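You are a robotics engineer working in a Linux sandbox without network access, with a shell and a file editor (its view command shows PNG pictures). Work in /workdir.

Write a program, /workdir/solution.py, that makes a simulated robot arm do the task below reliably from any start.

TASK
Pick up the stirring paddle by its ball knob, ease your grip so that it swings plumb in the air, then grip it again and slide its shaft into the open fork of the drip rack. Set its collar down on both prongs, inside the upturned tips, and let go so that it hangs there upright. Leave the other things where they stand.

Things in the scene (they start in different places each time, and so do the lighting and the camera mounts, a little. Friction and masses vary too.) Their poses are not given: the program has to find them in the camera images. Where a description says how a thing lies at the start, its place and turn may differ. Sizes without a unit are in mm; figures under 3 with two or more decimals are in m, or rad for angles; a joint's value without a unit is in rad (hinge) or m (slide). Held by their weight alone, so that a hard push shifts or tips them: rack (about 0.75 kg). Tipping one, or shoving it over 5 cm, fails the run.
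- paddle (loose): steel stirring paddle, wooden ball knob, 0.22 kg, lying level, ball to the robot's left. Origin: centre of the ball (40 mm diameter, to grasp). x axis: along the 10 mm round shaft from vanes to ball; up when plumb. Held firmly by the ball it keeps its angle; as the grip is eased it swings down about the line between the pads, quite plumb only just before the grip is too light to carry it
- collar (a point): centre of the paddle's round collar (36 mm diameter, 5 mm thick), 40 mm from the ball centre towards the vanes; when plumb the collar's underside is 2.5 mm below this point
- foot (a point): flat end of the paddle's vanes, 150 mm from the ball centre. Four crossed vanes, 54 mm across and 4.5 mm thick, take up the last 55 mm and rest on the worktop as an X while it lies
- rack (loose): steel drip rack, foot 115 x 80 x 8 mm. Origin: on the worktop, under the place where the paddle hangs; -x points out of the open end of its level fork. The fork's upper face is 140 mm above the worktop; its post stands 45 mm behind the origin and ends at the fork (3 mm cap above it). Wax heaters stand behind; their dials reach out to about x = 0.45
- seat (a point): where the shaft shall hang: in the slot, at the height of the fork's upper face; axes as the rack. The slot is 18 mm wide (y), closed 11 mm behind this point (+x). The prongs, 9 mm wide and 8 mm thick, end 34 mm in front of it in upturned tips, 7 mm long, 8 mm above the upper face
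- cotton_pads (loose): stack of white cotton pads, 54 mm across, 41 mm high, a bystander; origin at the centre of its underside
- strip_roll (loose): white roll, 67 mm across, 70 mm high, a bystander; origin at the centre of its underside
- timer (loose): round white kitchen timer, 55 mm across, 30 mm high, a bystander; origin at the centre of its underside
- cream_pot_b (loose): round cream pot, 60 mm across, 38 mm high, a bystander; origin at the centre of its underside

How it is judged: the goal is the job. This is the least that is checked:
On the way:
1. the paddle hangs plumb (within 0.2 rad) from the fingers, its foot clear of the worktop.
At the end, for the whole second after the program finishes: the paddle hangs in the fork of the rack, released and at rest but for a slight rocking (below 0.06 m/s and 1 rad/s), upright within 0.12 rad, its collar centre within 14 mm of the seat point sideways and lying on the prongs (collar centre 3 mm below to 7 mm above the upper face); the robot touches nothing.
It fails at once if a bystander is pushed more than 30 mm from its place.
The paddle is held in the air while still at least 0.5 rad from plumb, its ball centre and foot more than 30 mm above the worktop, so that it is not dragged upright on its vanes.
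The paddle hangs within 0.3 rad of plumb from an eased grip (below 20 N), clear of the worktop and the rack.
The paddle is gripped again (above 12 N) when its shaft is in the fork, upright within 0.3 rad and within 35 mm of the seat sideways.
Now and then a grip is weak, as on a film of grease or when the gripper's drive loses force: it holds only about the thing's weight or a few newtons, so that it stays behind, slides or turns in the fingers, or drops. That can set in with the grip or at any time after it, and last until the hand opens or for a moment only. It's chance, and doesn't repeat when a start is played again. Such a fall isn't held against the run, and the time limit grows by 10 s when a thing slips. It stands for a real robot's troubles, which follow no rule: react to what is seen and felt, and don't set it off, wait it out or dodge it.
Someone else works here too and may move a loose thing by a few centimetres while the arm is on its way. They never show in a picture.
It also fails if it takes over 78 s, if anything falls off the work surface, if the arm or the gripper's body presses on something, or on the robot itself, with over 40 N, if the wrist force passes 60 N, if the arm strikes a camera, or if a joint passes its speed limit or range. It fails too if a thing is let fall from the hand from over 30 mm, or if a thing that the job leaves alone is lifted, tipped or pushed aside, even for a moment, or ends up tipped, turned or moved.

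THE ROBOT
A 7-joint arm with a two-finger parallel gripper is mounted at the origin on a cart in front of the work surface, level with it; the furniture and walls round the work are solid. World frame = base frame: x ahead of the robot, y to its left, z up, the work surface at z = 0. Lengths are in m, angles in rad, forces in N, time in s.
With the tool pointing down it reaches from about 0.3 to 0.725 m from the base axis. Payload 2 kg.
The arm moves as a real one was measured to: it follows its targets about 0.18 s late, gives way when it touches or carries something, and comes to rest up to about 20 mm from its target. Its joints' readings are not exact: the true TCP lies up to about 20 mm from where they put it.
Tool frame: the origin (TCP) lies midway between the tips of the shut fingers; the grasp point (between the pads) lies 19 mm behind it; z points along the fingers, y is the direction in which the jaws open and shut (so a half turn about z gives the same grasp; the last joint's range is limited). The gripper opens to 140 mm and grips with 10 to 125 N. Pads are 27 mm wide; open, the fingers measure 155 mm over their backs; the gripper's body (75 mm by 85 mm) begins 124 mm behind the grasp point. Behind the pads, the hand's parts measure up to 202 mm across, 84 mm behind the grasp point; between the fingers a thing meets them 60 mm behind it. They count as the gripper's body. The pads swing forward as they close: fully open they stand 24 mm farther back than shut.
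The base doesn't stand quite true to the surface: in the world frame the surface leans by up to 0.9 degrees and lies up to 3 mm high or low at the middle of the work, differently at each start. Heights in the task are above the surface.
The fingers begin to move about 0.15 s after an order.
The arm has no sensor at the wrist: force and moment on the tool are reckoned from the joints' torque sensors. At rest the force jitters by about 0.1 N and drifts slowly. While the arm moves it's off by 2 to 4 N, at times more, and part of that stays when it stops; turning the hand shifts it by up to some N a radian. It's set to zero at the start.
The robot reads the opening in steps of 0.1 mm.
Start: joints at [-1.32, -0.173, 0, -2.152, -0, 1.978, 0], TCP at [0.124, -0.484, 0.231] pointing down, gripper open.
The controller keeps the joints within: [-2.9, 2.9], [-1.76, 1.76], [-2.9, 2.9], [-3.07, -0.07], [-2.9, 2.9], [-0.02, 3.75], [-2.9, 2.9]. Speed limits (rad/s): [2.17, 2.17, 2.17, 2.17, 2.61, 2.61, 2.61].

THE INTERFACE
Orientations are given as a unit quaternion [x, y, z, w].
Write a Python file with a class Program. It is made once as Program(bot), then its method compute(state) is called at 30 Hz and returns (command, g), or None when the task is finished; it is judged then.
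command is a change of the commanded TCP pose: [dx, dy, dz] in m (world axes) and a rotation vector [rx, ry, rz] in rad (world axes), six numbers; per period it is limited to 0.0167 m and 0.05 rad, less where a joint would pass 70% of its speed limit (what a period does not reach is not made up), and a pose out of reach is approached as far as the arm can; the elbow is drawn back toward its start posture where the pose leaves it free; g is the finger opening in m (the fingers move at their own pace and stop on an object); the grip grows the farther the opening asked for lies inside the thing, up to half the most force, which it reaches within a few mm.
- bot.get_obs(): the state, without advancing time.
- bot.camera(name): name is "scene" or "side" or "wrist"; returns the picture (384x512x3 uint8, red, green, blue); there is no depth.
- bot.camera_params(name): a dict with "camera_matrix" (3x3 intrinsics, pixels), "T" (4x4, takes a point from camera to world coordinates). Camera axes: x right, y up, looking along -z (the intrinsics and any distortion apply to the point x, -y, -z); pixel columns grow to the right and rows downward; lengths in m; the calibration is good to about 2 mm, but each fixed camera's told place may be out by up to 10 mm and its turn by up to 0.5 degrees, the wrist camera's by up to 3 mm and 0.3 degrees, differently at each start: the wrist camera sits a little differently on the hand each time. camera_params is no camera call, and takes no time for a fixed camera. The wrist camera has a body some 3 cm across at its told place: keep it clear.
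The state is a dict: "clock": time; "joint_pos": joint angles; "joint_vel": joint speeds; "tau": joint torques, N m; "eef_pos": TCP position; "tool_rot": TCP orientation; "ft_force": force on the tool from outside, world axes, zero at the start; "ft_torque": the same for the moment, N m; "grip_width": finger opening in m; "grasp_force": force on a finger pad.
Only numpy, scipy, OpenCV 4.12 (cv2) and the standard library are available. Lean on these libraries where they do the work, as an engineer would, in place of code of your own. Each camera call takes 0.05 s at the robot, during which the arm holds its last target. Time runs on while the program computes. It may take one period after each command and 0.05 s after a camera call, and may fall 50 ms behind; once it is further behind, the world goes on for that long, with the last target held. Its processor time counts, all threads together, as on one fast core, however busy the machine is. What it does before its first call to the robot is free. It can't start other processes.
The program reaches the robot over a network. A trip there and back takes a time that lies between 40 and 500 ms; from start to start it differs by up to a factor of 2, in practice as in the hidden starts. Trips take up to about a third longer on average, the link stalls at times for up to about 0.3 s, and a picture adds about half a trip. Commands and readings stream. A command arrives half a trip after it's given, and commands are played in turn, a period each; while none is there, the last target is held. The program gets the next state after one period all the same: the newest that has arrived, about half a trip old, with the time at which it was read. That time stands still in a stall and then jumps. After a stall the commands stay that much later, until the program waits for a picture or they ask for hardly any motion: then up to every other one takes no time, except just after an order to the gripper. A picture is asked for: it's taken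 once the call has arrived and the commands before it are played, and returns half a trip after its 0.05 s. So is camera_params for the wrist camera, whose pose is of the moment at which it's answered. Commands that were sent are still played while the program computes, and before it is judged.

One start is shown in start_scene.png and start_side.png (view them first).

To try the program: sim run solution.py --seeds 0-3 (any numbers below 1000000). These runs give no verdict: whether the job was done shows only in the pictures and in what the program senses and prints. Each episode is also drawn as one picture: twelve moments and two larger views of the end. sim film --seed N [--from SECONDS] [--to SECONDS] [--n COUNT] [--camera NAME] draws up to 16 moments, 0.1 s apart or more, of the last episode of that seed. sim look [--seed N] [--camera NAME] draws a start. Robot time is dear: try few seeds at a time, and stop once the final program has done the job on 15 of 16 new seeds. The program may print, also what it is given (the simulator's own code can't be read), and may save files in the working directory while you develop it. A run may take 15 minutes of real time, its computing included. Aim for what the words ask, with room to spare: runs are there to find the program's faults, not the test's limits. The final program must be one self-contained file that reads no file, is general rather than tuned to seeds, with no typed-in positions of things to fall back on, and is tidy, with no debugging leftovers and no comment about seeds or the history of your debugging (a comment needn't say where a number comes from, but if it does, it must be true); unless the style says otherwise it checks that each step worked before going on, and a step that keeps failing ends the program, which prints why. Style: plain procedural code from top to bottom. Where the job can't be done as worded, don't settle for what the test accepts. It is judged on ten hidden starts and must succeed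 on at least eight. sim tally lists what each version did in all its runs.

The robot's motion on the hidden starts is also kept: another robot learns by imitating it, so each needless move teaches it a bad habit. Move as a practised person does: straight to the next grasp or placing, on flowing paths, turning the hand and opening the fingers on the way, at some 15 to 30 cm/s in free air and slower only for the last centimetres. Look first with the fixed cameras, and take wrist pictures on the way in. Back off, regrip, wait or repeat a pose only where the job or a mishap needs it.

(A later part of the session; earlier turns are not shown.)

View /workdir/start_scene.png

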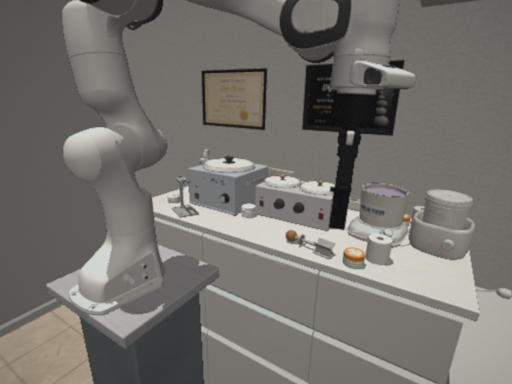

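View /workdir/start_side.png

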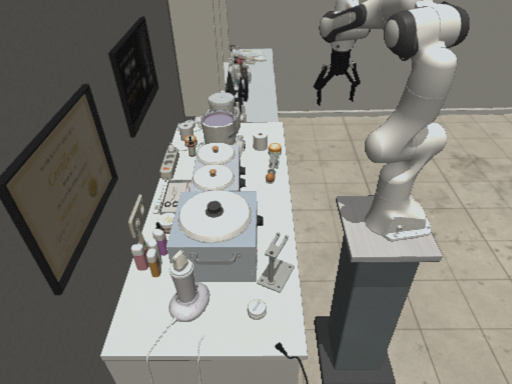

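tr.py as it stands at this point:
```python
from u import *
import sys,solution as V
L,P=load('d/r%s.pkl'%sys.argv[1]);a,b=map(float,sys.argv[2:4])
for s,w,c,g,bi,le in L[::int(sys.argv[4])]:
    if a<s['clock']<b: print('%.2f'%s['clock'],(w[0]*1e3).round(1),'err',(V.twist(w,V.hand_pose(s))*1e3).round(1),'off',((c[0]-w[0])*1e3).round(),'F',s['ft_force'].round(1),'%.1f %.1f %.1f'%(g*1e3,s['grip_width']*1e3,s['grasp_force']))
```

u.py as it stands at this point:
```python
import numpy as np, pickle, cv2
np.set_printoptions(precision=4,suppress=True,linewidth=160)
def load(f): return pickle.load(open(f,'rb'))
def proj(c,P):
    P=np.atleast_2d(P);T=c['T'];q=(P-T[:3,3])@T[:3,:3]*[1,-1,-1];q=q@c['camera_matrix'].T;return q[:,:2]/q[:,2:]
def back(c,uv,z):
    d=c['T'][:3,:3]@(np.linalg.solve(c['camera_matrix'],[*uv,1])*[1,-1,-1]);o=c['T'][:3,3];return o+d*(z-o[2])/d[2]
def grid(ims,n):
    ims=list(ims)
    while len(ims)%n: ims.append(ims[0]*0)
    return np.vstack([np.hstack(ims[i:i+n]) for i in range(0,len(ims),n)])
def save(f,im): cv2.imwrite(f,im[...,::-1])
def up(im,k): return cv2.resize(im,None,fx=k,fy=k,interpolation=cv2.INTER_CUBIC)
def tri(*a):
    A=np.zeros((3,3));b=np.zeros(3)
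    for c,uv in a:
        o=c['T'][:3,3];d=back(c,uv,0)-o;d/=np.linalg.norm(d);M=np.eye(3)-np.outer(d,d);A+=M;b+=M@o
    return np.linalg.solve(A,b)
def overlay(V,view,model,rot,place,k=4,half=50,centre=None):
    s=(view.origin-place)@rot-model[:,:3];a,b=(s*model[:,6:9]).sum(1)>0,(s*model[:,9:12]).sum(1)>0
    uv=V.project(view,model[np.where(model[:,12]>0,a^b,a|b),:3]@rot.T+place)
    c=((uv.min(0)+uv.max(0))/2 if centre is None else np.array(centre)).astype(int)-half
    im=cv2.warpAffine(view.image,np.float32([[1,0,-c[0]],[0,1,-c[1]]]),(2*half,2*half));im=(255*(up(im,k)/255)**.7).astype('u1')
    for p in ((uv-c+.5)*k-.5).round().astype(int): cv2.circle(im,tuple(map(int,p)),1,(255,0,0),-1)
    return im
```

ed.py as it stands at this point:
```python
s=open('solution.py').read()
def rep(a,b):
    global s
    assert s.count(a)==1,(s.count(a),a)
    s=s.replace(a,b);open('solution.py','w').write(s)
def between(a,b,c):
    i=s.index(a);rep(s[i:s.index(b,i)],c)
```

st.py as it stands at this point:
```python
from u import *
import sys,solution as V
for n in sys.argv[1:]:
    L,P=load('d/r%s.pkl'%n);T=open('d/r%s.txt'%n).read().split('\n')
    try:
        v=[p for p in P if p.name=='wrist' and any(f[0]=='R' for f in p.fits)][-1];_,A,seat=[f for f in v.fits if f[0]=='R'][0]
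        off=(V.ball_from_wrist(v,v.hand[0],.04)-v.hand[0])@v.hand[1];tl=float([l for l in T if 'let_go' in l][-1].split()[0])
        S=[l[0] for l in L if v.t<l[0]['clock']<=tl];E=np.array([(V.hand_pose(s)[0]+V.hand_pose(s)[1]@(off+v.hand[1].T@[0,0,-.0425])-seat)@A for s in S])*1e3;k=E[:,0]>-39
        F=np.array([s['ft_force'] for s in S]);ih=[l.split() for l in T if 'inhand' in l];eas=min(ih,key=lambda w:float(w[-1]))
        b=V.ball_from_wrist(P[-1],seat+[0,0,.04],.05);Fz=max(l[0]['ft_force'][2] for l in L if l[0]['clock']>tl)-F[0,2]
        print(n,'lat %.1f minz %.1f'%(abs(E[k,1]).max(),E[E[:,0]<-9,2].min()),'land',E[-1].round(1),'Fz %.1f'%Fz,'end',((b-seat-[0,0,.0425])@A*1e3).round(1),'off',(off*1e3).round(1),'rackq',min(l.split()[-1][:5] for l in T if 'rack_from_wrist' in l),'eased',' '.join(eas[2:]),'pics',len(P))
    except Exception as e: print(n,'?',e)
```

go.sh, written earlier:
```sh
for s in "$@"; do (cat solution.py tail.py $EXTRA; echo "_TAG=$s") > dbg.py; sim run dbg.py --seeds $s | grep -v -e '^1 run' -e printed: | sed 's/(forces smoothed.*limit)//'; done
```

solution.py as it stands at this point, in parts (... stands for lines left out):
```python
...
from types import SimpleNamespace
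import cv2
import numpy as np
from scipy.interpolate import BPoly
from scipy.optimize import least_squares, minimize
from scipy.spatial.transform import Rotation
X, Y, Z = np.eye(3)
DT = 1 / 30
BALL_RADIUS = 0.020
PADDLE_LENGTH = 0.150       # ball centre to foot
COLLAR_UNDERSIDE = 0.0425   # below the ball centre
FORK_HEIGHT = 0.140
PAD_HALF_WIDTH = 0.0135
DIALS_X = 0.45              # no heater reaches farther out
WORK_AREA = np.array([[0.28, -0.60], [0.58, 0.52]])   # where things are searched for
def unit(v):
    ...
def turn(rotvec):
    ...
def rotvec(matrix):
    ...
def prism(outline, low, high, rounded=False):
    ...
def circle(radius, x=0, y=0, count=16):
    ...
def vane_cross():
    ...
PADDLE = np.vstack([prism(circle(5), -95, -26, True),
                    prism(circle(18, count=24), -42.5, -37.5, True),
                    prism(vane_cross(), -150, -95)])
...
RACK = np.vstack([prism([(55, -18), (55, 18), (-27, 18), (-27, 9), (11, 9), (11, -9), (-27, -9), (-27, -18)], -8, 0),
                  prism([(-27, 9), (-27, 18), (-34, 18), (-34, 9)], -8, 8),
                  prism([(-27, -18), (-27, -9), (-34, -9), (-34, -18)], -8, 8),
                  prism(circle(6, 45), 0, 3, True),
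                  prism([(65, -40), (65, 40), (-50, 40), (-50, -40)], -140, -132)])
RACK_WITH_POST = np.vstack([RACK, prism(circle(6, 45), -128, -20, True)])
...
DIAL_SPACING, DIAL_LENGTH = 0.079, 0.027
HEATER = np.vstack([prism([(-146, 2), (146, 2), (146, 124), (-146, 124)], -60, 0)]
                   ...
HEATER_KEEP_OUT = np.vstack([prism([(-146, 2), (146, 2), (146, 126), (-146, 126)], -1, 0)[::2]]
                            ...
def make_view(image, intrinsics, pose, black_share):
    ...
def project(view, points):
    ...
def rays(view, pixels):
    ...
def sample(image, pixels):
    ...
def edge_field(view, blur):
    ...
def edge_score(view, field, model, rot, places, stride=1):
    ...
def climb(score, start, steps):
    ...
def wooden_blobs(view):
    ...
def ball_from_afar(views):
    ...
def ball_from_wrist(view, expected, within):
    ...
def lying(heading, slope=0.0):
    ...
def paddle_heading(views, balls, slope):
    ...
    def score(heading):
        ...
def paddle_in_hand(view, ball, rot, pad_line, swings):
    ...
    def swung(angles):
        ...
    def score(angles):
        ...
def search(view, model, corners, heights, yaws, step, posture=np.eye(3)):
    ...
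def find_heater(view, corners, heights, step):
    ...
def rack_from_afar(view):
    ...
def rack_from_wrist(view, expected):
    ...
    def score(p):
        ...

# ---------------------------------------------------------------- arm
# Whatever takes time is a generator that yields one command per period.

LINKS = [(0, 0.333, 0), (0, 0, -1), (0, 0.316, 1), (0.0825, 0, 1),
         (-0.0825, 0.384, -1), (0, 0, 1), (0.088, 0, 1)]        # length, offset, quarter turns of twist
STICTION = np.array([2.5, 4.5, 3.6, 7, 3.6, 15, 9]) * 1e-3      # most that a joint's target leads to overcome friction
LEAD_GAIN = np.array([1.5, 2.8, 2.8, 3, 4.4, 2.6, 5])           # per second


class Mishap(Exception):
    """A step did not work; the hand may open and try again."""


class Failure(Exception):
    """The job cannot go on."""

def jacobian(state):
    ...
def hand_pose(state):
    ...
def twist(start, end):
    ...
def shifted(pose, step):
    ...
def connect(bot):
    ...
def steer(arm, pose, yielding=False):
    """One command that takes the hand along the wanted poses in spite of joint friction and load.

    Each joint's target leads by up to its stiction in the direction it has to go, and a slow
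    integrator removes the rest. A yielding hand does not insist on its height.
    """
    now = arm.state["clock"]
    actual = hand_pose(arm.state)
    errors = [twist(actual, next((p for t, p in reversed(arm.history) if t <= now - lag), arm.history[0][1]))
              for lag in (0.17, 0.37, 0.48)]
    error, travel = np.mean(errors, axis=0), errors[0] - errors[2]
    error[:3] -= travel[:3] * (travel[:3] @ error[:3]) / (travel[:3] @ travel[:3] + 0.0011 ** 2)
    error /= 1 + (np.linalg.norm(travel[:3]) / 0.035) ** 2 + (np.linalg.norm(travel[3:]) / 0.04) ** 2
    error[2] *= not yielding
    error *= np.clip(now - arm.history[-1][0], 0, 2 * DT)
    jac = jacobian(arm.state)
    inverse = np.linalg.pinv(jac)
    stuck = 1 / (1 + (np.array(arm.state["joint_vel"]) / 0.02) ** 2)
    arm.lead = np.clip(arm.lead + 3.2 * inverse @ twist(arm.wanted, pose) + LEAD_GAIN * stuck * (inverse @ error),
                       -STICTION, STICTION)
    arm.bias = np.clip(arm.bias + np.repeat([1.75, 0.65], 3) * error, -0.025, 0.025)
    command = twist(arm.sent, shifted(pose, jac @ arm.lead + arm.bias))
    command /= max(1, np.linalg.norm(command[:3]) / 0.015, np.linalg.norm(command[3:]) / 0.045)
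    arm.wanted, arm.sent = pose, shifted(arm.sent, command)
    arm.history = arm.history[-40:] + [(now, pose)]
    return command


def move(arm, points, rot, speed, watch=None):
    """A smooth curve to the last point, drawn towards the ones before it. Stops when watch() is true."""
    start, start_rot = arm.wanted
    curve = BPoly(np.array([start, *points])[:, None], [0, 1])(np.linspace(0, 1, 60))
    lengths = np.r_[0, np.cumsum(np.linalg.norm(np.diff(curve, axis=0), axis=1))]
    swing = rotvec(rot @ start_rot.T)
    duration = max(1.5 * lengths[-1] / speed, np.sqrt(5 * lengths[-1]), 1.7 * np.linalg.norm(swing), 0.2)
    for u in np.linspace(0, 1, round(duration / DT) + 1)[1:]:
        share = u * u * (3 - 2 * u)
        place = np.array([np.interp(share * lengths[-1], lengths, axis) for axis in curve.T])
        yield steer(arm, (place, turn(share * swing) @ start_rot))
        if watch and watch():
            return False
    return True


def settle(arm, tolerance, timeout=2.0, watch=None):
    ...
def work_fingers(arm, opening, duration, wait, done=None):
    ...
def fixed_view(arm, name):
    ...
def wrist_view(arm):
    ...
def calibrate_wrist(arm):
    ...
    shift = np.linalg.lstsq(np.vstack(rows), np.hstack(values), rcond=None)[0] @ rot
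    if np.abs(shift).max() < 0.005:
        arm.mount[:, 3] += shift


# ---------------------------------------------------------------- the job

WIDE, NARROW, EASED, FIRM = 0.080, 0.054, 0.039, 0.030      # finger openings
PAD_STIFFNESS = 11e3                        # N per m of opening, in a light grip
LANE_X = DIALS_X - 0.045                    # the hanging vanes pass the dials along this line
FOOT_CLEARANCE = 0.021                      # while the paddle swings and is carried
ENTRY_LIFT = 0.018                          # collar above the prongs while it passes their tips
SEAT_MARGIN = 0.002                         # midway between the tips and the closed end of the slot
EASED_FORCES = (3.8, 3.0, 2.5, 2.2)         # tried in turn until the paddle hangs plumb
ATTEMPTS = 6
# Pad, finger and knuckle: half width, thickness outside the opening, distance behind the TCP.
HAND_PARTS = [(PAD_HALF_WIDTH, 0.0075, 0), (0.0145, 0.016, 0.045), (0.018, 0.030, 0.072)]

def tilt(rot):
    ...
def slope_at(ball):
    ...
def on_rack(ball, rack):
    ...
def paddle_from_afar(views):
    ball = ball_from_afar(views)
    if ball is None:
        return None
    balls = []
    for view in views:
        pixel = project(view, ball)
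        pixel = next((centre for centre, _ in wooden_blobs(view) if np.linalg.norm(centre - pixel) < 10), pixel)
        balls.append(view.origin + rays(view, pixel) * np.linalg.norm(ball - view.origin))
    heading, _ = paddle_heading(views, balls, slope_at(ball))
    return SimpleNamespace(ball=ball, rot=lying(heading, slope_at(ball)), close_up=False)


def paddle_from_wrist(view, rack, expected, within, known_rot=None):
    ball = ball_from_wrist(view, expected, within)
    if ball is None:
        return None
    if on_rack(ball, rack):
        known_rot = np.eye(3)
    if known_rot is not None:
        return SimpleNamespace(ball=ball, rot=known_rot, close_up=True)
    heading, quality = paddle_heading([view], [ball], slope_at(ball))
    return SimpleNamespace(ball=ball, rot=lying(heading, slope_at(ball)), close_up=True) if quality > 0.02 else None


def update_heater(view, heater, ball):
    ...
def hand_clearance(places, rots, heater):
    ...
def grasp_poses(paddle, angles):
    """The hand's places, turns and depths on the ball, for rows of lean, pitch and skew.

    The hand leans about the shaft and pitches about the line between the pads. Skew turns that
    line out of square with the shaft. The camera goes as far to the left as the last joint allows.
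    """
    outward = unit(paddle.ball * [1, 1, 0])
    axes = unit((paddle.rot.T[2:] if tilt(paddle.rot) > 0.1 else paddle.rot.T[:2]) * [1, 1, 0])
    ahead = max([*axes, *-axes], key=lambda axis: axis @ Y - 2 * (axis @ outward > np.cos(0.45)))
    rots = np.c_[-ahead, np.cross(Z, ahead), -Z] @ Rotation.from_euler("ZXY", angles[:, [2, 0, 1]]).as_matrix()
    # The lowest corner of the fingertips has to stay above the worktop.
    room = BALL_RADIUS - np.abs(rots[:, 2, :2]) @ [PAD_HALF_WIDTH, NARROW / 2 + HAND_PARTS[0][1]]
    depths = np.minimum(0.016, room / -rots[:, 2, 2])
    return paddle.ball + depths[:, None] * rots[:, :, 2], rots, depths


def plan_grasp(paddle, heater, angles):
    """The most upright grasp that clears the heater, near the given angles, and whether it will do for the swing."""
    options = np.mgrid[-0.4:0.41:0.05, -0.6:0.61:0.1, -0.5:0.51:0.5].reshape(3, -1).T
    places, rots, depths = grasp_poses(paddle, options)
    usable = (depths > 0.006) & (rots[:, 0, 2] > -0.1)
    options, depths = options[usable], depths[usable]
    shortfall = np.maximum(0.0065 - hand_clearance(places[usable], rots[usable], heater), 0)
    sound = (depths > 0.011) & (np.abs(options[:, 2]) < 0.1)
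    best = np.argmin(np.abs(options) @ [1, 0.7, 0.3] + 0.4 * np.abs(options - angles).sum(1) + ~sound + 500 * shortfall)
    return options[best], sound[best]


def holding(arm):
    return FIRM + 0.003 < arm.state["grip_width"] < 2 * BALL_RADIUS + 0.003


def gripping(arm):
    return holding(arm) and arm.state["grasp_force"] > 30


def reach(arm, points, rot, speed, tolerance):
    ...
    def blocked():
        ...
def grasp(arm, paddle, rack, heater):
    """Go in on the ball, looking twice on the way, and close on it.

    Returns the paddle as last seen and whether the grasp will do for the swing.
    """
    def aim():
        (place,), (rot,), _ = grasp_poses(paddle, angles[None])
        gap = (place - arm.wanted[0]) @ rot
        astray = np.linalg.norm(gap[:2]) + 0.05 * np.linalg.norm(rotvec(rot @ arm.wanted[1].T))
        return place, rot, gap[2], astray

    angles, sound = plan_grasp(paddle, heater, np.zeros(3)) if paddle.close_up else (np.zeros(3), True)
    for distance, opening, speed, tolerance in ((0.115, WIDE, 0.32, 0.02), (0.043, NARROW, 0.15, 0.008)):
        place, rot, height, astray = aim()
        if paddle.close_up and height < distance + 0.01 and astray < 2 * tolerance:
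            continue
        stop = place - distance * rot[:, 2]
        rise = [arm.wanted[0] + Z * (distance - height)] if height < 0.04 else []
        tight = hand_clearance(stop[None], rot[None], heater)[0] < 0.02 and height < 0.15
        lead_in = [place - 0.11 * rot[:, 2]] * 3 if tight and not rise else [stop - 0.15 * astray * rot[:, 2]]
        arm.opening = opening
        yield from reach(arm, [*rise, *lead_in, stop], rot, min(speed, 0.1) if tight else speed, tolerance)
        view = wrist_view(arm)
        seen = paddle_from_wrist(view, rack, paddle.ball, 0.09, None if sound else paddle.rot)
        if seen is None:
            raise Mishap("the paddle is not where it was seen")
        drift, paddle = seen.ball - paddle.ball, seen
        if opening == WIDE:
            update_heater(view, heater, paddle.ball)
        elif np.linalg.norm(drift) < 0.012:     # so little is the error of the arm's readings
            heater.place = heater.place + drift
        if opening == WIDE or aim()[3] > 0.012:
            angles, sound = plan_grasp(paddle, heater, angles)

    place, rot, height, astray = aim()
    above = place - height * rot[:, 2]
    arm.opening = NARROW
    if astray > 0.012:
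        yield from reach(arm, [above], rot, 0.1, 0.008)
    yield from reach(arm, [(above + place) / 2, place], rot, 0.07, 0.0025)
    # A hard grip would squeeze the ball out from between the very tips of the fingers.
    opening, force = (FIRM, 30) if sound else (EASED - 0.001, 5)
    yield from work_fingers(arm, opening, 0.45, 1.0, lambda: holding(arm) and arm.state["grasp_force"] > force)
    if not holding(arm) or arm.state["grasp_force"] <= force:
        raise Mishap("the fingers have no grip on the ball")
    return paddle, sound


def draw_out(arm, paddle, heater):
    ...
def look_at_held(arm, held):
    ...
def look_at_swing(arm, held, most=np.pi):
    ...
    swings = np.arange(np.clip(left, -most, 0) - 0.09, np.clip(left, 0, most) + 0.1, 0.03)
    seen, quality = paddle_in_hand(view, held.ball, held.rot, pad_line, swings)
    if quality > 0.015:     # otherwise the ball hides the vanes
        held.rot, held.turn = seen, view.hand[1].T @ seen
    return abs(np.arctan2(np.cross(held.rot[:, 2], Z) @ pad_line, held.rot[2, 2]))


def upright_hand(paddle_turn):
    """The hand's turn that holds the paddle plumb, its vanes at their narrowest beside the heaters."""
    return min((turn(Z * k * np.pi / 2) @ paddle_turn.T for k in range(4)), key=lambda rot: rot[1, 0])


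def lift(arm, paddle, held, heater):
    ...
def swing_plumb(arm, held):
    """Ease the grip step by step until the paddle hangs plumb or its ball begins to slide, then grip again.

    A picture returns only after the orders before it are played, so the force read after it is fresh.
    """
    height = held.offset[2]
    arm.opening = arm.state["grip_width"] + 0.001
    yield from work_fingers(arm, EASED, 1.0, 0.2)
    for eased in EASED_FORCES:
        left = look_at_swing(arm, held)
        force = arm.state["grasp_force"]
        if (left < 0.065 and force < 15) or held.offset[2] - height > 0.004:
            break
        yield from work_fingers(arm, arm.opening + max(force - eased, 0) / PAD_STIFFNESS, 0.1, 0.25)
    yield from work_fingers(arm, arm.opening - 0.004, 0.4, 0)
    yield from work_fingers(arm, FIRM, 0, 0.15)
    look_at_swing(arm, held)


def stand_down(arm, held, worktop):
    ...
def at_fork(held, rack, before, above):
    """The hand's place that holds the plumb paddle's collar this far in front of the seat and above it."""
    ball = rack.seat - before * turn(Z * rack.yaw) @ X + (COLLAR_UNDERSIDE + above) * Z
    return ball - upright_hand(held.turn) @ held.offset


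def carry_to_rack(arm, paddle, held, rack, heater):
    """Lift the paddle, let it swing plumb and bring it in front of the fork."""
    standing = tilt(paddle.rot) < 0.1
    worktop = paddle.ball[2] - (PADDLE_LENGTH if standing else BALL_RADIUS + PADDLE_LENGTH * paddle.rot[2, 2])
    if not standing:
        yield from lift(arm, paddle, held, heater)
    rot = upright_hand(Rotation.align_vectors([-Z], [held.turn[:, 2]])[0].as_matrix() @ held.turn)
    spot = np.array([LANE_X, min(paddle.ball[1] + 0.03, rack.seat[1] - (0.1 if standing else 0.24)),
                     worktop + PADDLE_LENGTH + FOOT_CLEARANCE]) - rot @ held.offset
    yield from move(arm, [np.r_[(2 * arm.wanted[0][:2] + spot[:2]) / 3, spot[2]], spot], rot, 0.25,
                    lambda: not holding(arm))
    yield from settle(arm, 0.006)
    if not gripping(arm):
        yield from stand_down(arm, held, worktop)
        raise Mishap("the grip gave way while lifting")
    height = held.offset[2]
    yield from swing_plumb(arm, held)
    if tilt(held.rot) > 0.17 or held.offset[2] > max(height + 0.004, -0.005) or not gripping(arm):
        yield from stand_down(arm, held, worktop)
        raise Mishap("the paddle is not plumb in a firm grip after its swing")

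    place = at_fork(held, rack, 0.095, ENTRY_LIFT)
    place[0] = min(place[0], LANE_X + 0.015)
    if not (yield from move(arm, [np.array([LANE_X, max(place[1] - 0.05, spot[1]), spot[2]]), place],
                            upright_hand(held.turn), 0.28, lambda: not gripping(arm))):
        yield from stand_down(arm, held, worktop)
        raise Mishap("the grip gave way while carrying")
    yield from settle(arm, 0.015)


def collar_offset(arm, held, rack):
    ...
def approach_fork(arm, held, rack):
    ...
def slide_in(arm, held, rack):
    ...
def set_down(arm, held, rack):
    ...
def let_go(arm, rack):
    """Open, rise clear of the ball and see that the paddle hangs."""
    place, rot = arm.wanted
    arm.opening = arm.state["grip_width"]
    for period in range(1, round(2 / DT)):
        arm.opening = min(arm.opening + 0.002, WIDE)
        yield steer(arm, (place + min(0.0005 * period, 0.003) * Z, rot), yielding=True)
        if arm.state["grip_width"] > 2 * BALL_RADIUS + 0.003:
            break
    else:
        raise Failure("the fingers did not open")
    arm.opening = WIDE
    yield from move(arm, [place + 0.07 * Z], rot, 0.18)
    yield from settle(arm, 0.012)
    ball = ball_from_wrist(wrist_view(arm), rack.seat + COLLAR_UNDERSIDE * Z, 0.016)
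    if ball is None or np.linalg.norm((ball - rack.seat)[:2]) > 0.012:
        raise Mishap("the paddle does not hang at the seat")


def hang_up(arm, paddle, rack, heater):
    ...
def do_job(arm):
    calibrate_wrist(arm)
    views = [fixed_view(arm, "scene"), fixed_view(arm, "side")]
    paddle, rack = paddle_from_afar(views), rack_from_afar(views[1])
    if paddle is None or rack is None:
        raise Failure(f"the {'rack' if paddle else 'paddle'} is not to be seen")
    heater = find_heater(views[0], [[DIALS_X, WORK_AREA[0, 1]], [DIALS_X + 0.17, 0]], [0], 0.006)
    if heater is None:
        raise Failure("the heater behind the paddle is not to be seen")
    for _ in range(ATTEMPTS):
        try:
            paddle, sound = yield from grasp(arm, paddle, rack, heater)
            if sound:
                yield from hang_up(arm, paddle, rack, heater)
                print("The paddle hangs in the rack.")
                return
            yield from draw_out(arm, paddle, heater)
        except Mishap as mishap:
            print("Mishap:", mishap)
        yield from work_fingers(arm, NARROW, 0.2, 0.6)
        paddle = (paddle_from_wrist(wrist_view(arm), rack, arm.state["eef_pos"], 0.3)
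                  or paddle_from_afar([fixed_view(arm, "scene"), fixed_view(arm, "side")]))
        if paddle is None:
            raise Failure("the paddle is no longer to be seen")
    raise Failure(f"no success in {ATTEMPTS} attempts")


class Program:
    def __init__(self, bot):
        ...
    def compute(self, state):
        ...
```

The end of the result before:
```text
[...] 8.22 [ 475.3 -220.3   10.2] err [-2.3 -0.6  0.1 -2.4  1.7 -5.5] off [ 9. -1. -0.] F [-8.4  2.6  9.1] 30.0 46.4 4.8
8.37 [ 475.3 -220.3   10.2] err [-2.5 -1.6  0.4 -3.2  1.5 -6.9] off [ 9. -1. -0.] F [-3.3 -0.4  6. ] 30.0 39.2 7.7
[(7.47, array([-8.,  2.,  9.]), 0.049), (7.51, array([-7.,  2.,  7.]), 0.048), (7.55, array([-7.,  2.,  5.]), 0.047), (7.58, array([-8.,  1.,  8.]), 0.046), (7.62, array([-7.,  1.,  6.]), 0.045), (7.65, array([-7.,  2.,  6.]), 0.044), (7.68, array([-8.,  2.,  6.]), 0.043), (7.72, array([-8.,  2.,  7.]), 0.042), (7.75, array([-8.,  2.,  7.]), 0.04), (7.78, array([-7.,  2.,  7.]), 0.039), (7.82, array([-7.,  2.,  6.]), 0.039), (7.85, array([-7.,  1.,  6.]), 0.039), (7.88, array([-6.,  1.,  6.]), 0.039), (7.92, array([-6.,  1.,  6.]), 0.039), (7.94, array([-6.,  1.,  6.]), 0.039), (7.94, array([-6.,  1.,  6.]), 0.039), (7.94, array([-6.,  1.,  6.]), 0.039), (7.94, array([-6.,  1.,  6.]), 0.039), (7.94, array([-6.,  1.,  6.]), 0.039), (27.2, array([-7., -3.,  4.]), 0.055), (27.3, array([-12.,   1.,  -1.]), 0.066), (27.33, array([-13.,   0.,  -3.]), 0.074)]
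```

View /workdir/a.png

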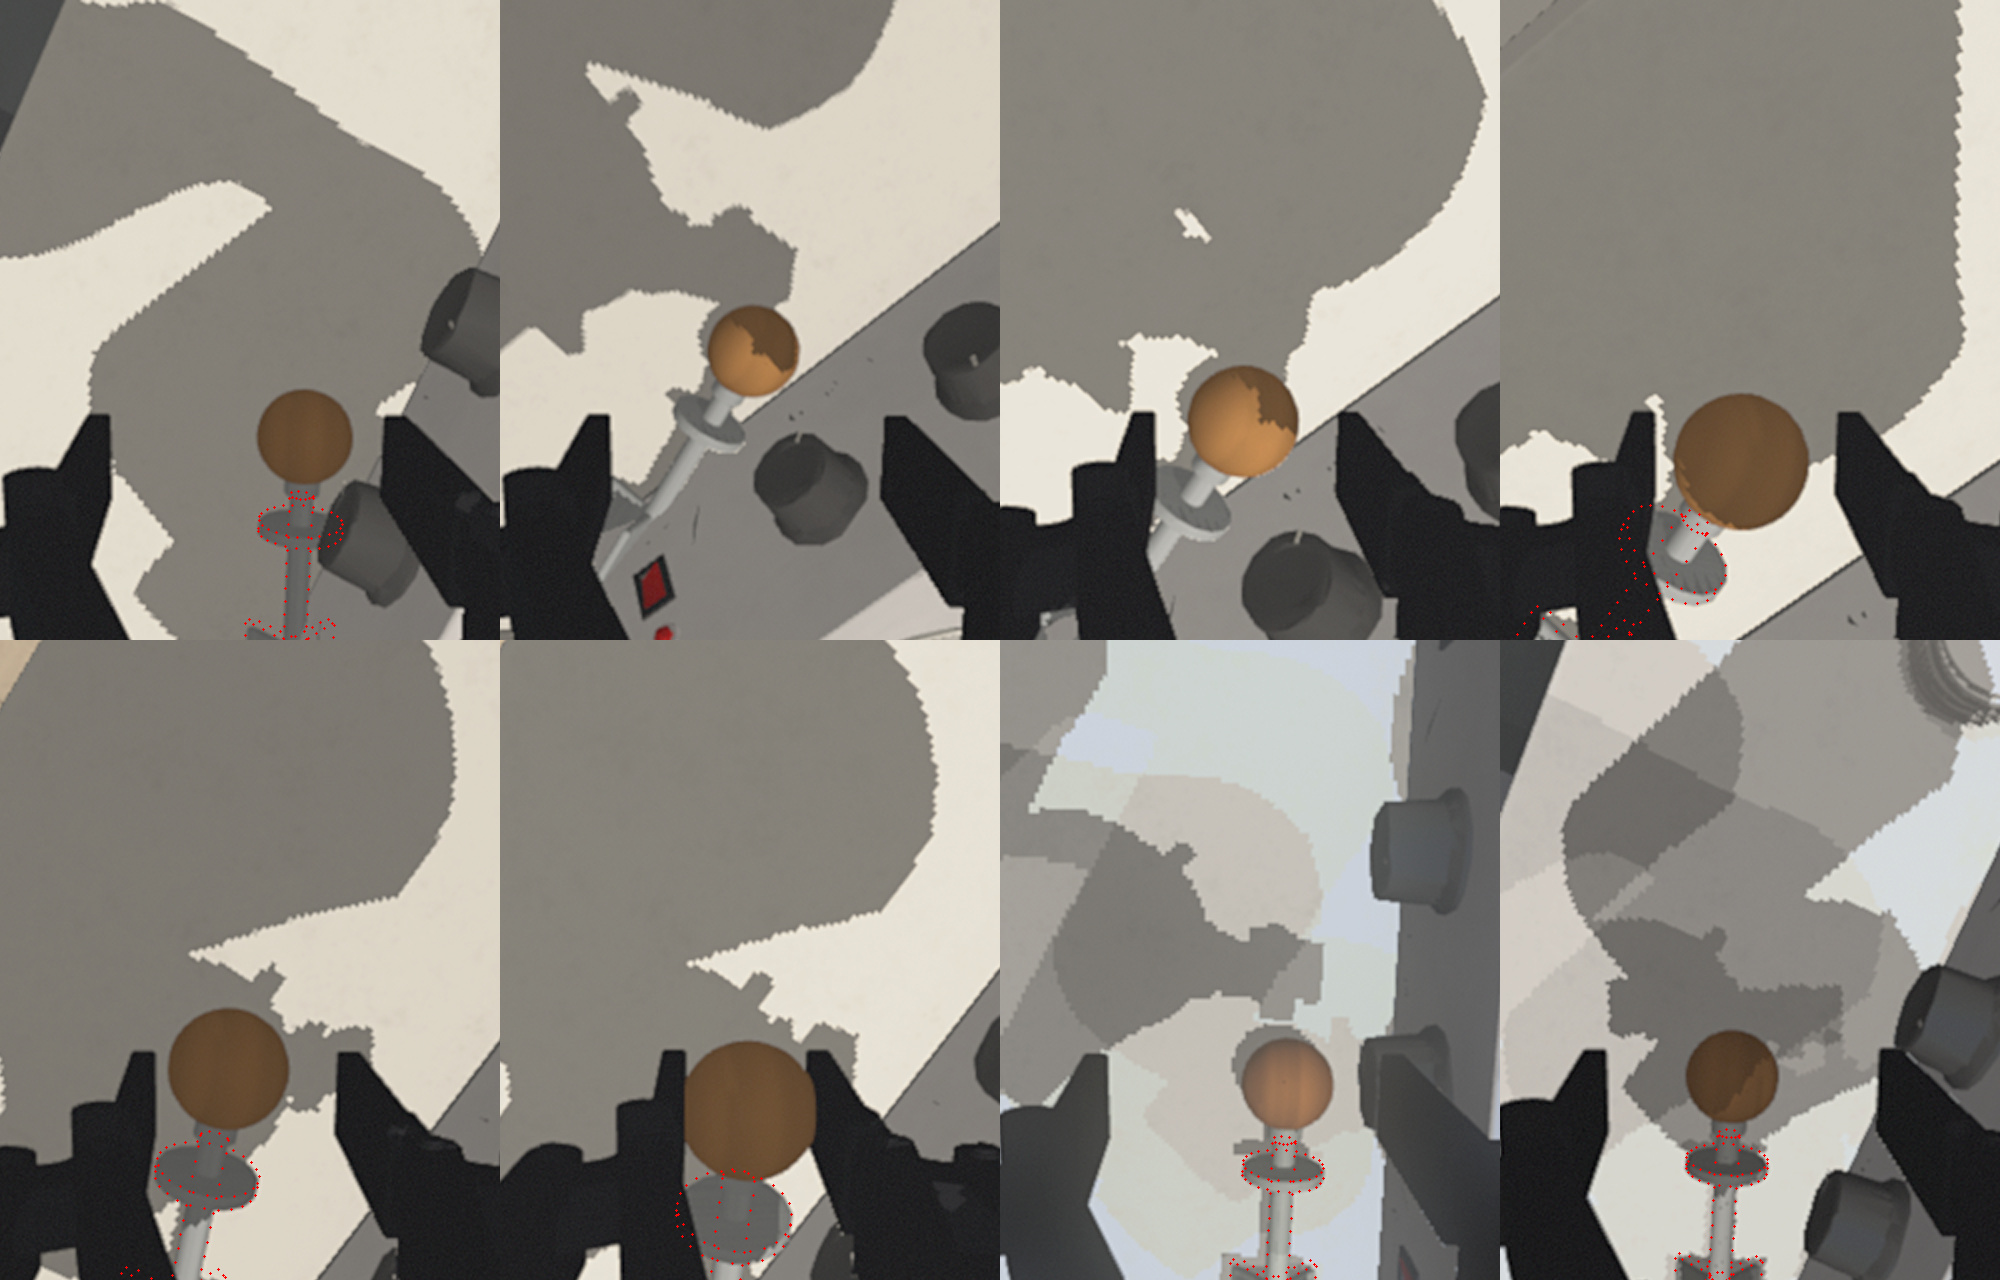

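```bash
cd /workdir; tail -12 d/r16.txt; python3 tr.py 16 23.5 28 4; python3 tr.py 9 20.5 26 5; python3 -c "
from u import *
import solution as V
o=[]
for n in (16,9):
  L,P=load('d/r%d.pkl'%n)
  for v in P[-4:-1]:
    im=v.image.copy()
    for z,c in ((0,(255,0,0)),(.16,(0,200,0)),(.18,(0,0,255))):
      cv2.polylines(im,[V.project(v,np.array([[.485,.05,z],[.485,.25,z],[.6,.25,z]])).astype('i4')],False,c)
    o.append(im)
save('a.png',grid(o,3))"
```

View /workdir/a.png

```text
19.68   inhand [ 0.0027 -0.0265  0.9996] q 0.132 F 61.44
21.81 >> approach_fork
22.02 #10 ball [0.408  0.1383 0.2024] [-0.0035  0.0001 -0.0122]
22.02   rack_from_wrist (array([0.4461, 0.2339, 0.1406]), '1.301 q 0.303')
23.36 #11 ball [0.4312 0.1803 0.2016] [-0.0035  0.0001 -0.0124]
23.36   rack_from_wrist (array([0.4457, 0.2325, 0.1407]), '1.301 q 0.366')
23.36 >> slide_in
25.45 >> set_down
25.73 #12 ball [0.445  0.2294 0.1994] [-0.0036  0.     -0.0125]
26.59 >> let_go
28.39 #13 ball [0.4456 0.2308 0.1921] [-0.0019  0.0063  0.0561]
28.39 !! The paddle hangs in the rack.
23.62 [432.2 181.  188.9] err [-0.6 -5.5  0.1 -1.6  1.8  5. ] off [7. 2. 7.] F [ 0.5 -1.3 -0.8] 30.0 35.7 61.6
23.75 [433.2 184.6 188.9] err [-1.6 -8.6  0.3 -1.9  1.3  4.9] off [7. 2. 7.] F [ 0.5 -1.7 -0.4] 30.0 35.7 61.6
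23.88 [434.3 188.4 188.9] err [ -2.5 -10.5   0.7  -2.4   0.1   4.5] off [7. 2. 7.] F [ 0.8 -1.1 -0.9] 30.0 35.7 61.6
24.02 [435.3 192.3 188.9] err [ -3.2 -10.7   1.1  -2.4  -0.8   4.2] off [7. 2. 7.] F [-0.3 -1.6 -1.8] 30.0 35.7 61.6
24.15 [436.4 196.1 188.9] err [ -3.6 -10.4   1.1  -2.2  -1.    4.1] off [7. 2. 6.] F [-0.7 -2.3 -0. ] 30.0 35.7 61.6
24.28 [437.5 200.  188.9] err [ -3.9 -10.3   0.9  -2.   -0.6   3.8] off [7. 2. 6.] F [-0.9 -2.3 -0.4] 30.0 35.7 61.6
24.42 [438.5 203.8 188.9] err [ -3.9 -10.5   0.5  -1.8  -0.    3.5] off [7. 2. 6.] F [-1.2 -1.3 -1.3] 30.0 35.7 61.6
24.55 [439.6 207.7 188.9] err [ -3.8 -10.6   0.2  -1.5   0.5   3.1] off [6. 2. 6.] F [-2.2 -1.5 -2. ] 30.0 35.7 61.6
24.68 [440.7 211.5 188.9] err [ -3.7 -10.7  -0.1  -1.2   0.9   2.8] off [6. 1. 6.] F [-2.2 -1.  -1.3] 30.0 35.7 61.6
24.82 [441.7 215.4 188.9] err [ -3.6 -10.7  -0.4  -1.    1.1   2.6] off [6. 1. 6.] F [-1.1 -0.5 -1.2] 30.0 35.7 61.6
24.94 [442.8 219.2 188.9] err [ -3.5 -11.   -0.6  -0.7   1.2   2.4] off [5. 1. 6.] F [-1.6 -1.2 -1.7] 30.0 35.7 61.6
25.08 [443.8 222.7 188.9] err [ -3.3 -10.4  -0.8  -0.4   1.3   2.2] off [4. 0. 6.] F [-1.5 -2.  -1.2] 30.0 35.7 61.6
25.21 [444.4 225.  188.9] err [-2.9 -9.1 -1.  -0.1  1.2  2. ] off [4. 0. 6.] F [-1.1 -2.2 -0.5] 30.0 35.7 61.6
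25.34 [444.8 226.5 188.9] err [-2.2 -6.8 -1.3  0.2  1.2  2. ] off [ 3. -0.  6.] F [-1.9 -2.2 -1. ] 30.0 35.7 61.6
25.48 [445.  227.1 188.9] err [-1.4 -4.1 -1.5  0.5  1.3  2. ] off [ 3. -0.  6.] F [-2.6 -2.1 -0.4] 30.0 35.7 61.6
25.83 [444.9 227.  185.1] err [ 0.3 -0.5  1.9  1.1  1.4  1.7] off [7. 1. 2.] F [-2.1 -1.3 -1.8] 30.0 35.7 61.6
25.97 [444.9 226.9 181.7] err [ 0.5 -0.5  5.3  1.1  1.5  1.6] off [6. 1. 2.] F [-1.7 -1.3 -1.4] 30.0 35.7 61.6
26.10 [444.9 226.9 179. ] err [ 0.1 -1.   6.1 -0.8  4.7  0.9] off [6. 1. 2.] F [-1.4 -1.3 -2.2] 30.0 35.7 61.6
26.23 [444.9 226.8 177. ] err [-0.6 -1.5  5.1 -3.3 10.3  0.3] off [6. 2. 2.] F [ 0.  -0.5 -2. ] 30.0 35.7 61.6
26.37 [444.9 226.8 175.1] err [-1.5 -1.7  4.1 -5.7 15.5  0. ] off [7. 2. 2.] F [ 0.2 -0.2 -2.8] 30.0 35.7 61.6
26.50 [444.9 226.8 173.3] err [-1.6 -1.4  3.9 -6.8 17.8 -0.1] off [7. 3. 2.] F [-1.3 -0.1 -3.1] 30.0 35.7 61.6
26.62 [444.9 226.8 173.3] err [-1.2 -0.8  3.  -6.5 17.1 -0.2] off [7. 2. 5.] F [-1.6  0.1 -0.6] 39.7 35.7 61.9
26.77 [444.9 226.8 175.3] err [-0.3 -0.2  0.9 -5.8 14.4 -0.3] off [4. 1. 6.] F [-0.6  0.4 -0.7] 47.7 35.7 61.8
26.90 [444.9 226.8 175.3] err [ 0.2  0.   1.  -5.4 13.  -0.3] off [4. 1. 5.] F [ 0.5  0.5 -2.1] 55.7 37.8 25.8
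27.03 [444.9 226.8 177.9] err [ 0.1  0.3 -1.5 -4.9 13.2 -0.1] off [3. 1. 8.] F [0.2 0.3 0.4] 80.0 45.5 0.0
27.17 [444.9 226.8 194.5] err [ -2.6   0.8 -18.8  -6.9  17.8   1.4] off [ 5.  2. 10.] F [-6.3 -2.9  3.9] 80.0 53.4 2.4
27.30 [444.9 226.8 217.6] err [ -7.5   0.5 -42.  -11.3  27.3   2.8] off [ 8. -0. 10.] F [-12.1   0.5  -1.4] 80.0 65.5 5.6
27.43 [444.9 226.8 236.8] err [-10.4   2.9 -56.7 -11.7  32.5   6. ] off [10. -1. 10.] F [-1.9 -1.4 -1.5] 80.0 80.0 0.0
27.57 [444.9 226.8 242.3] err [  4.    3.7 -40.5   3.4   2.5  -5.1] off [10. -2. 10.] F [-2.2 -1.1 -1.1] 80.0 80.0 0.0
27.70 [444.9 226.8 242.3] err [ 10.6   1.5 -14.9   9.4 -10.3 -15.1] off [ 9. -2. 10.] F [-0.5 -0.3  0.3] 80.0 80.0 0.0
27.83 [444.9 226.8 242.3] err [ 12.6   0.8   2.7  13.1 -19.1 -18. ] off [ 7. -2. 10.] F [-0.5 -0.9  1.4] 80.0 80.0 0.0
27.96 [444.9 226.8 242.3] err [ 12.1   1.2   6.8  14.  -21.7 -16.7] off [ 3. -2. 10.] F [ 0.  -2.5  0.3] 80.0 80.0 0.0
20.53 [460.1 207.8 190.9] err [-13.3 -11.4   0.6  -6.5 -13.5   4.2] off [0. 1. 6.] F [-2.  -2.9 -3.6] 30.0 35.9 61.5
20.71 [460.1 207.8 190.9] err [-3.7 -4.  -0.4 -2.9 -7.9  4.4] off [0. 1. 6.] F [ 1.2 -0.7 -2.8] 30.0 35.9 61.5
21.27 [459.5 210.8 189. ] err [-1.3 -2.2 -0.5 -0.9  0.5  5.6] off [5. 4. 8.] F [ 0.2 -1.7 -3. ] 30.0 35.9 61.5
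21.43 [459.4 215.5 188.9] err [-1.4 -6.3 -0.3 -1.6  0.2  6.3] off [5. 4. 9.] F [ 0.2 -1.8 -3.3] 30.0 35.9 61.5
21.60 [459.3 220.5 188.9] err [-1.2 -7.6  1.1 -1.5 -2.6  6.8] off [6. 4. 8.] F [-0.1 -0.9 -3.7] 30.0 35.9 61.5
21.77 [459.2 225.5 188.9] err [-1.  -7.5  1.8 -1.7 -4.2  6.6] off [6. 4. 8.] F [-1.3 -1.3 -4.2] 30.0 35.9 61.6
21.93 [459.1 230.4 188.9] err [-1.  -9.1  1.1 -4.1 -3.5  5.6] off [6. 4. 8.] F [-1.7 -0.7 -4.4] 30.0 35.9 61.6
22.10 [459.  235.3 188.9] err [ -1.1 -10.7   0.   -6.2  -2.    4.3] off [6. 4. 7.] F [-1.4 -1.7 -3.8] 30.0 35.9 61.6
22.27 [458.9 239.8 188.9] err [ -1.1 -11.8  -0.9  -8.3  -1.    3.1] off [7. 4. 8.] F [-2.  -2.3 -3.5] 30.0 35.9 61.6
22.43 [458.8 244.3 188.9] err [ -1.  -13.   -1.5 -10.2  -0.6   2. ] off [7. 4. 8.] F [-1.4 -2.6 -4.1] 30.0 35.9 61.6
22.60 [458.7 249.  188.9] err [ -1.2 -14.8  -1.9 -12.1   1.1   1. ] off [7. 4. 8.] F [-1.3 -3.8 -3.8] 30.0 35.9 61.6
22.76 [458.6 252.3 188.9] err [ -1.8 -15.1  -2.2 -13.6   3.8   0.1] off [7. 4. 9.] F [-1.6 -4.5 -3.1] 30.0 35.9 61.6
22.93 [458.6 253.3 188.9] err [ -2.4 -11.9  -2.2 -13.2   6.4  -1.2] off [ 8.  6. 10.] F [-2.9 -4.6 -3.5] 30.0 35.9 61.6
23.10 [458.6 253.6 188.9] err [ -1.9  -6.9  -1.1 -10.5   5.6   0.9] off [ 9.  6. 10.] F [-1.6 -1.1 -4.1] 30.0 35.9 61.7
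23.27 [458.5 256.5 188.9] err [ 1.5 -4.   2.5 -5.1 -0.8  4.4] off [10.  7. 10.] F [-1.3  0.1 -3.3] 30.0 35.9 61.7
23.43 [458.5 258.8 188.9] err [ 1.7 -5.3  2.5 -3.9 -0.3  4.5] off [10.  7. 10.] F [-1.6  0.1 -3.8] 30.0 35.9 61.7
23.60 [458.5 259.7 188.9] err [ 1.7 -4.1  2.5 -2.8  0.2  3.6] off [11.  7.  9.] F [-0.9 -0.9 -4. ] 30.0 35.9 61.7
23.93 [458.5 259.7 186.1] err [ 1.4 -0.6  5.1 -1.   1.4  2.7] off [7. 5. 3.] F [-1.2 -1.3 -3.6] 30.0 35.9 61.7
24.10 [458.4 259.8 181.9] err [ 1.3 -0.8  8.4 -1.3  3.   2.2] off [6. 5. 3.] F [-0.8 -1.8 -3.7] 30.0 35.9 61.7
24.27 [458.4 259.8 178.9] err [ 0.2 -1.   7.  -3.5 10.7  1.8] off [6. 6. 3.] F [-0.4 -1.2 -2.8] 30.0 35.9 61.7
24.43 [458.4 259.8 176.6] err [ 0.5 -0.   4.8 -3.6 14.5  1.5] off [6. 5. 3.] F [ 0.1 -0.1 -3.2] 30.0 35.9 61.7
24.59 [458.4 259.8 174.3] err [ 0.8  0.8  4.1 -2.9 14.8  1.3] off [6. 5. 3.] F [ 0.4 -1.3 -3.3] 30.0 35.9 61.7
24.77 [458.4 259.8 171.9] err [ 0.7  1.1  4.2 -1.9 13.7  1.3] off [6. 4. 3.] F [ 0.7 -0.9 -1.9] 30.0 35.9 61.7
24.93 [458.4 259.8 172.5] err [ 0.7  1.2  2.3 -1.1 12.5  0.9] off [6. 3. 8.] F [-2.3 -1.6  2.1] 41.9 35.9 65.0
25.10 [458.4 259.8 174. ] err [ 0.7  1.2  0.8 -0.8 12.7  0.5] off [3. 1. 7.] F [-2.3 -1.5  1.5] 51.9 35.9 64.7
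25.27 [458.4 259.8 174.7] err [ 0.8  1.3  0.4 -0.2 12.1  0.4] off [4. 1. 7.] F [-0.7 -0.5 -0.5] 75.0 44.6 0.0
25.43 [458.4 259.8 193.1] err [  1.    1.4 -17.4   0.6  11.1   0.4] off [ 4. -0. 11.] F [-0.9 -0.7 -0.6] 75.0 54.6 0.0
25.60 [458.4 259.8 221.9] err [  1.8   1.6 -43.9   2.6   7.3   0.1] off [ 5. -3. 11.] F [-1.6 -1.1 -1.9] 75.0 74.0 0.0
25.76 [458.4 259.8 240.3] err [  5.7   2.1 -48.5   9.1  -6.5  -1.8] off [ 5. -5. 11.] F [-0.6 -1.5 -2.7] 75.0 74.9 0.0
25.93 [458.4 259.8 241. ] err [  7.2  -0.4 -19.9  11.4 -11.6  -6. ] off [ 4. -5. 11.] F [-1.1 -0.8 -2.5] 75.0 74.9 0.0
```

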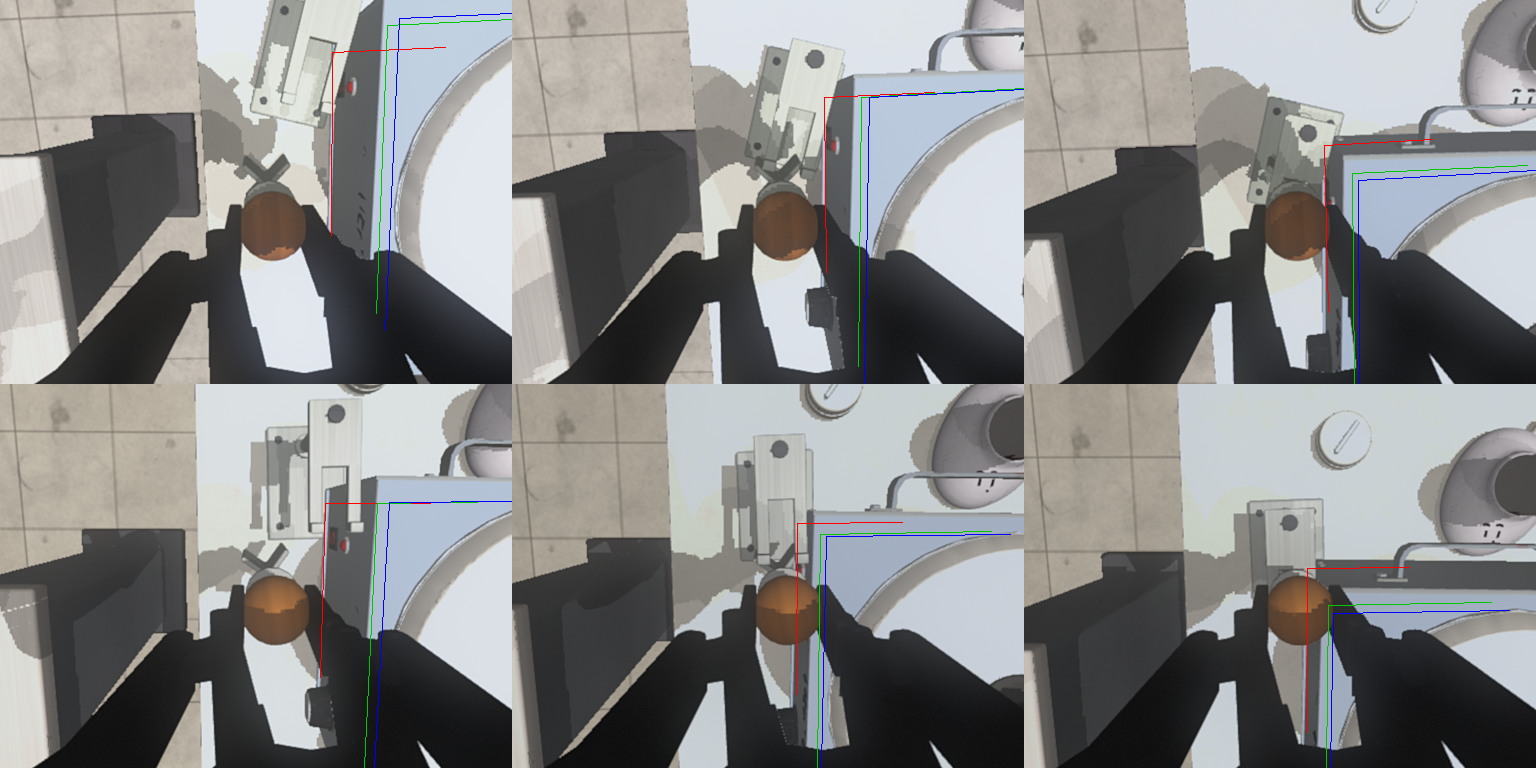

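```bash
cd /workdir; python3 - <<'E'
from ed import *
rep("error, -0.025, 0.025)","error, -MOST_BIAS, MOST_BIAS)")
rep("# per second\n","# per second\nMOST_BIAS = np.repeat([0.03, 0.2], 3)\nJOINT_SPEED = 1.3                                               # the controller drops what goes much beyond this\n")
rep("np.linalg.norm(command[3:]) / 0.045)","np.linalg.norm(command[3:]) / 0.045,\n                   np.abs(inverse @ command).max() / (JOINT_SPEED * DT))")
rep("    duration = max(1.5 * lengths[-1] / speed, np.sqrt(5 * lengths[-1]), 1.7 * np.linalg.norm(swing), 0.2)",
"""    joint_way = np.abs(np.linalg.pinv(jacobian(arm.state)) @ np.r_[points[-1] - start, swing]).max()
    duration = max(1.5 * lengths[-1] / speed, np.sqrt(5 * lengths[-1]), 1.5 * np.linalg.norm(swing),
                   2.1 * joint_way / JOINT_SPEED, 0.2)""")
between("    angles, sound = plan_grasp(paddle, heater, np.zeros(3)) if","    place, rot, height, astray = aim()\n    above",'''    angles, sound = plan_grasp(paddle, heater, np.zeros(3)) if paddle.close_up else (np.zeros(3), True)
    for distance, opening, speed, tolerance in ((HOVER, WIDE, 0.32, 0.02), (0.043, NARROW, 0.15, 0.008)):
        place, rot, height, astray = aim()
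        if paddle.close_up and height < distance + 0.01 and astray < 2 * tolerance:
            continue
        arm.opening = opening
        if height > 0.07 and astray > 0.012 and opening == NARROW and hand_clearance(place[None], rot[None], heater) < 0.012:
            # Close to the dials the hand lines up above them before it goes down.
            yield from reach(arm, [place - (HOVER + 0.005) * rot[:, 2]], rot, speed, 0.012)
            place, rot, height, astray = aim()
        stop = place - distance * rot[:, 2]
        rise = [arm.wanted[0] + Z * (distance - height)] if height < 0.04 else []
        yield from reach(arm, [*rise, stop - 0.15 * astray * rot[:, 2], stop], rot, speed, tolerance)
        view = wrist_view(arm)
        seen = paddle_from_wrist(view, rack, paddle.ball, 0.09, None if sound else paddle.rot)
        if seen is None:
            raise Mishap("the paddle is not where it was seen")
        drift, paddle = seen.ball - paddle.ball, seen
        moved = np.linalg.norm(drift) > 0.012       # less is the error of the arm's readings
        if opening == WIDE:
            update_heater(view, heater, paddle.ball)
        elif not moved:
            heater.place = heater.place + drift
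        if opening == WIDE or moved:
            angles, sound = plan_grasp(paddle, heater, angles)

''')
rep("astray > 0.012 and opening == NARROW","astray > 0.025 and opening == NARROW")
rep("LANE_X = DIALS_X - 0.045 ","HOVER = 0.115                               # above the grasp, for the first wrist picture\nLANE_X = DIALS_X - 0.045 ")
rep("room = BALL_RADIUS - np","room = BALL_RADIUS - 0.003 - np");rep("np.minimum(0.016,","np.minimum(0.015,");rep("depths > 0.006","depths > 0.004");rep("depths > 0.011","depths > 0.008")
rep("EASED, FIRM = 0.080, 0.054, 0.039, 0.030    ","EASED, SNUG, FIRM = 0.080, 0.054, 0.039, 0.037, 0.030")
rep('''    yield from work_fingers(arm, arm.opening - 0.004, 0.4, 0)
    yield from work_fingers(arm, FIRM, 0, 0.15)
''','''    yield from work_fingers(arm, SNUG, 0.4, 0.2)
''')
rep('''    return FIRM + 0.003 < arm.state["grip_width"] < 2 * BALL_RADIUS + 0.003''','''    return FIRM + 0.003 < arm.state["grip_width"] < 2 * BALL_RADIUS + 0.003 and arm.state["grasp_force"] > 0.4''')
rep('''arm.state["grasp_force"] > 30''','''arm.state["grasp_force"] > 20''')
between("def upright_hand","def lift(",'''def upright_hand(paddle_turn, camera_side):
    """The hand's turn that holds the paddle plumb, its vanes at their narrowest beside the heaters."""
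    return min((turn(Z * k * np.pi / 2) @ paddle_turn.T for k in range(4)), key=lambda rot: rot[:, 0] @ camera_side)


''')
rep("as_matrix() @ held.turn)","as_matrix() @ held.turn, Y)")
import ed
ed.s=ed.s.replace("upright_hand(held.turn)","upright_hand(held.turn, rack.camera_side)")
rep("    for _ in range(ATTEMPTS):\n","    # Where the rack leaves no room for a finger beside the heaters, the fingers go along the slot.\n    rack.camera_side = -X if rack.seat[0] > DIALS_X - 0.02 else Y\n    for _ in range(ATTEMPTS):\n")
rep("ENTRY_LIFT = 0.018","ENTRY_LIFT = 0.020")
rep("arm.opening + 0.002, WIDE)","arm.opening + 0.002, NARROW)");rep("    arm.opening = WIDE\n    yield from move(arm, [place + 0.07 * Z], rot, 0.18)","    yield from work_fingers(arm, NARROW + 0.004, 0, 0.1)\n    yield from move(arm, [place + 0.065 * Z], rot, 0.15)")
# regrasp on the rack keeps the hand's turn
rep("        known_rot = np.eye(3)\n","        return SimpleNamespace(ball=ball, rot=np.eye(3), close_up=True, camera_side=rack.camera_side)\n")
ed.s=ed.s.replace("close_up=True)","close_up=True, camera_side=Y)").replace("close_up=False)","close_up=False, camera_side=Y)")
rep("axis @ Y - 2","axis @ paddle.camera_side - 2")
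E
bash go.sh 18 16 9 6 19 20 | grep -v drawn; python3 st.py 18 16 9 6 19 20;  grep plan d/r{18,16,9,6,19,20}.txt
```

```text
seed 18: ran (34.27 s, 0.93 s of it while the program computed)
  peaks : {'wrist_N': 3.82, 'joint_speed': 0.49}; upsets: ['paddle was moved 35 mm at 2.5 s']
    32.9 The paddle hangs in the rack.
seed 16: ran (29.76 s, 0.92 s of it while the program computed)
  peaks : {'wrist_N': 4.11, 'joint_speed': 0.3}; upsets: ['paddle was moved 20 mm at 2.4 s']
    28.4 The paddle hangs in the rack.
seed 9: ran (20.77 s, 0.85 s of it while the program computed)
  peaks : {'wrist_N': 4.66, 'joint_speed': 0.26}; upsets: ['paddle was moved 22 mm at 2.5 s']
    19.4 The paddle hangs in the rack.
seed 6: ran (21.27 s, 0.99 s of it while the program computed)
  peaks : {'wrist_N': 7.94, 'joint_speed': 0.35}
    19.9 The paddle hangs in the rack.
seed 19: ran (22.68 s, 0.88 s of it while the program computed)
  peaks : {'wrist_N': 7.6, 'joint_speed': 0.34}
    21.3 The paddle hangs in the rack.
seed 20: ran (20.49 s, 0.86 s of it while the program computed)
  peaks : {'wrist_N': 5.63, 'joint_speed': 0.3}; upsets: ['paddle was moved 26 mm at 2.3 s']
    19.1 The paddle hangs in the rack.
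18 lat 1.8 minz 19.9 land [-2.1  1.   3.1] Fz 3.1 end [-2.  -1.9  1.3] off [ -3.3   0.  -14.7] rackq 0.434 eased [0.0054 0.0593 0.9982] q 0.124 F 3.19 pics 16
16 lat 0.8 minz 18.3 land [-2.  -0.4  1.7] Fz 3.3 end [-1.2 -2.1  4.1] off [ -2.9   0.  -14.3] rackq 0.234 eased [0.0088 0.0559 0.9984] q 0.089 F 7.35 pics 14
9 lat 2.1 minz 17.0 land [-2.  -0.5  4.8] Fz 7.3 end [-1.3 -2.8  4.7] off [ -0.7   0.1 -13.3] rackq 0.177 eased [-0.0116 0.0548 0.9984] q 0.116 F 7.49 pics 12
6 lat 1.8 minz 15.5 land [-3.2  0.5  7.2] Fz 7.9 end [-3.2  0.1  5.1] off [ -4.4  -0.2 -15.1] rackq 0.187 eased [-0.0088 -0.0242 0.9997] q 0.195 F 7.49 pics 12
19 lat 1.3 minz 19.9 land [-1.5  1.   2.1] Fz 4.2 end [-1.8 -1.6  0.6] off [ -4.   -1.5 -13.1] rackq 0.455 eased [0.0457 0.0629 0.997 ] q 0.138 F 3.96 pics 13
20 lat 1.7 minz 19.9 land [-0.1 -1.1  1.5] Fz 6.6 end [-0.1 -2.9  3.3] off [ -2.1  -0.1 -16.3] rackq 0.329 eased [-0.0035 0.0467 0.9989] q 0.155 F 7.58 pics 12
d/r18.txt:3.77   plan [ 0.2  0.4 -0.5] False [-0.0399 -0.0263  0.0256]
d/r18.txt:10.95   plan [0.  0.1 0. ] True [-0.0906 -0.0264  0.0251]
d/r16.txt:3.48   plan [ 0.05 -0.3   0.5 ] False [-0.0488 -0.0586  0.0242]
d/r16.txt:10.10   plan [0. 0. 0.] True [-0.0898 -0.0571  0.025 ]
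d/r9.txt:3.24   plan [0. 0. 0.] True [-0.0994 -0.0437  0.014 ]
d/r6.txt:3.17   plan [0. 0. 0.] True [-0.1518 -0.0981  0.0137]
d/r19.txt:3.95   plan [0. 0. 0.] True [-0.0952 -0.0215  0.0272]
d/r20.txt:3.64   plan [0. 0. 0.] True [-0.1459  0.0401  0.0254]
```

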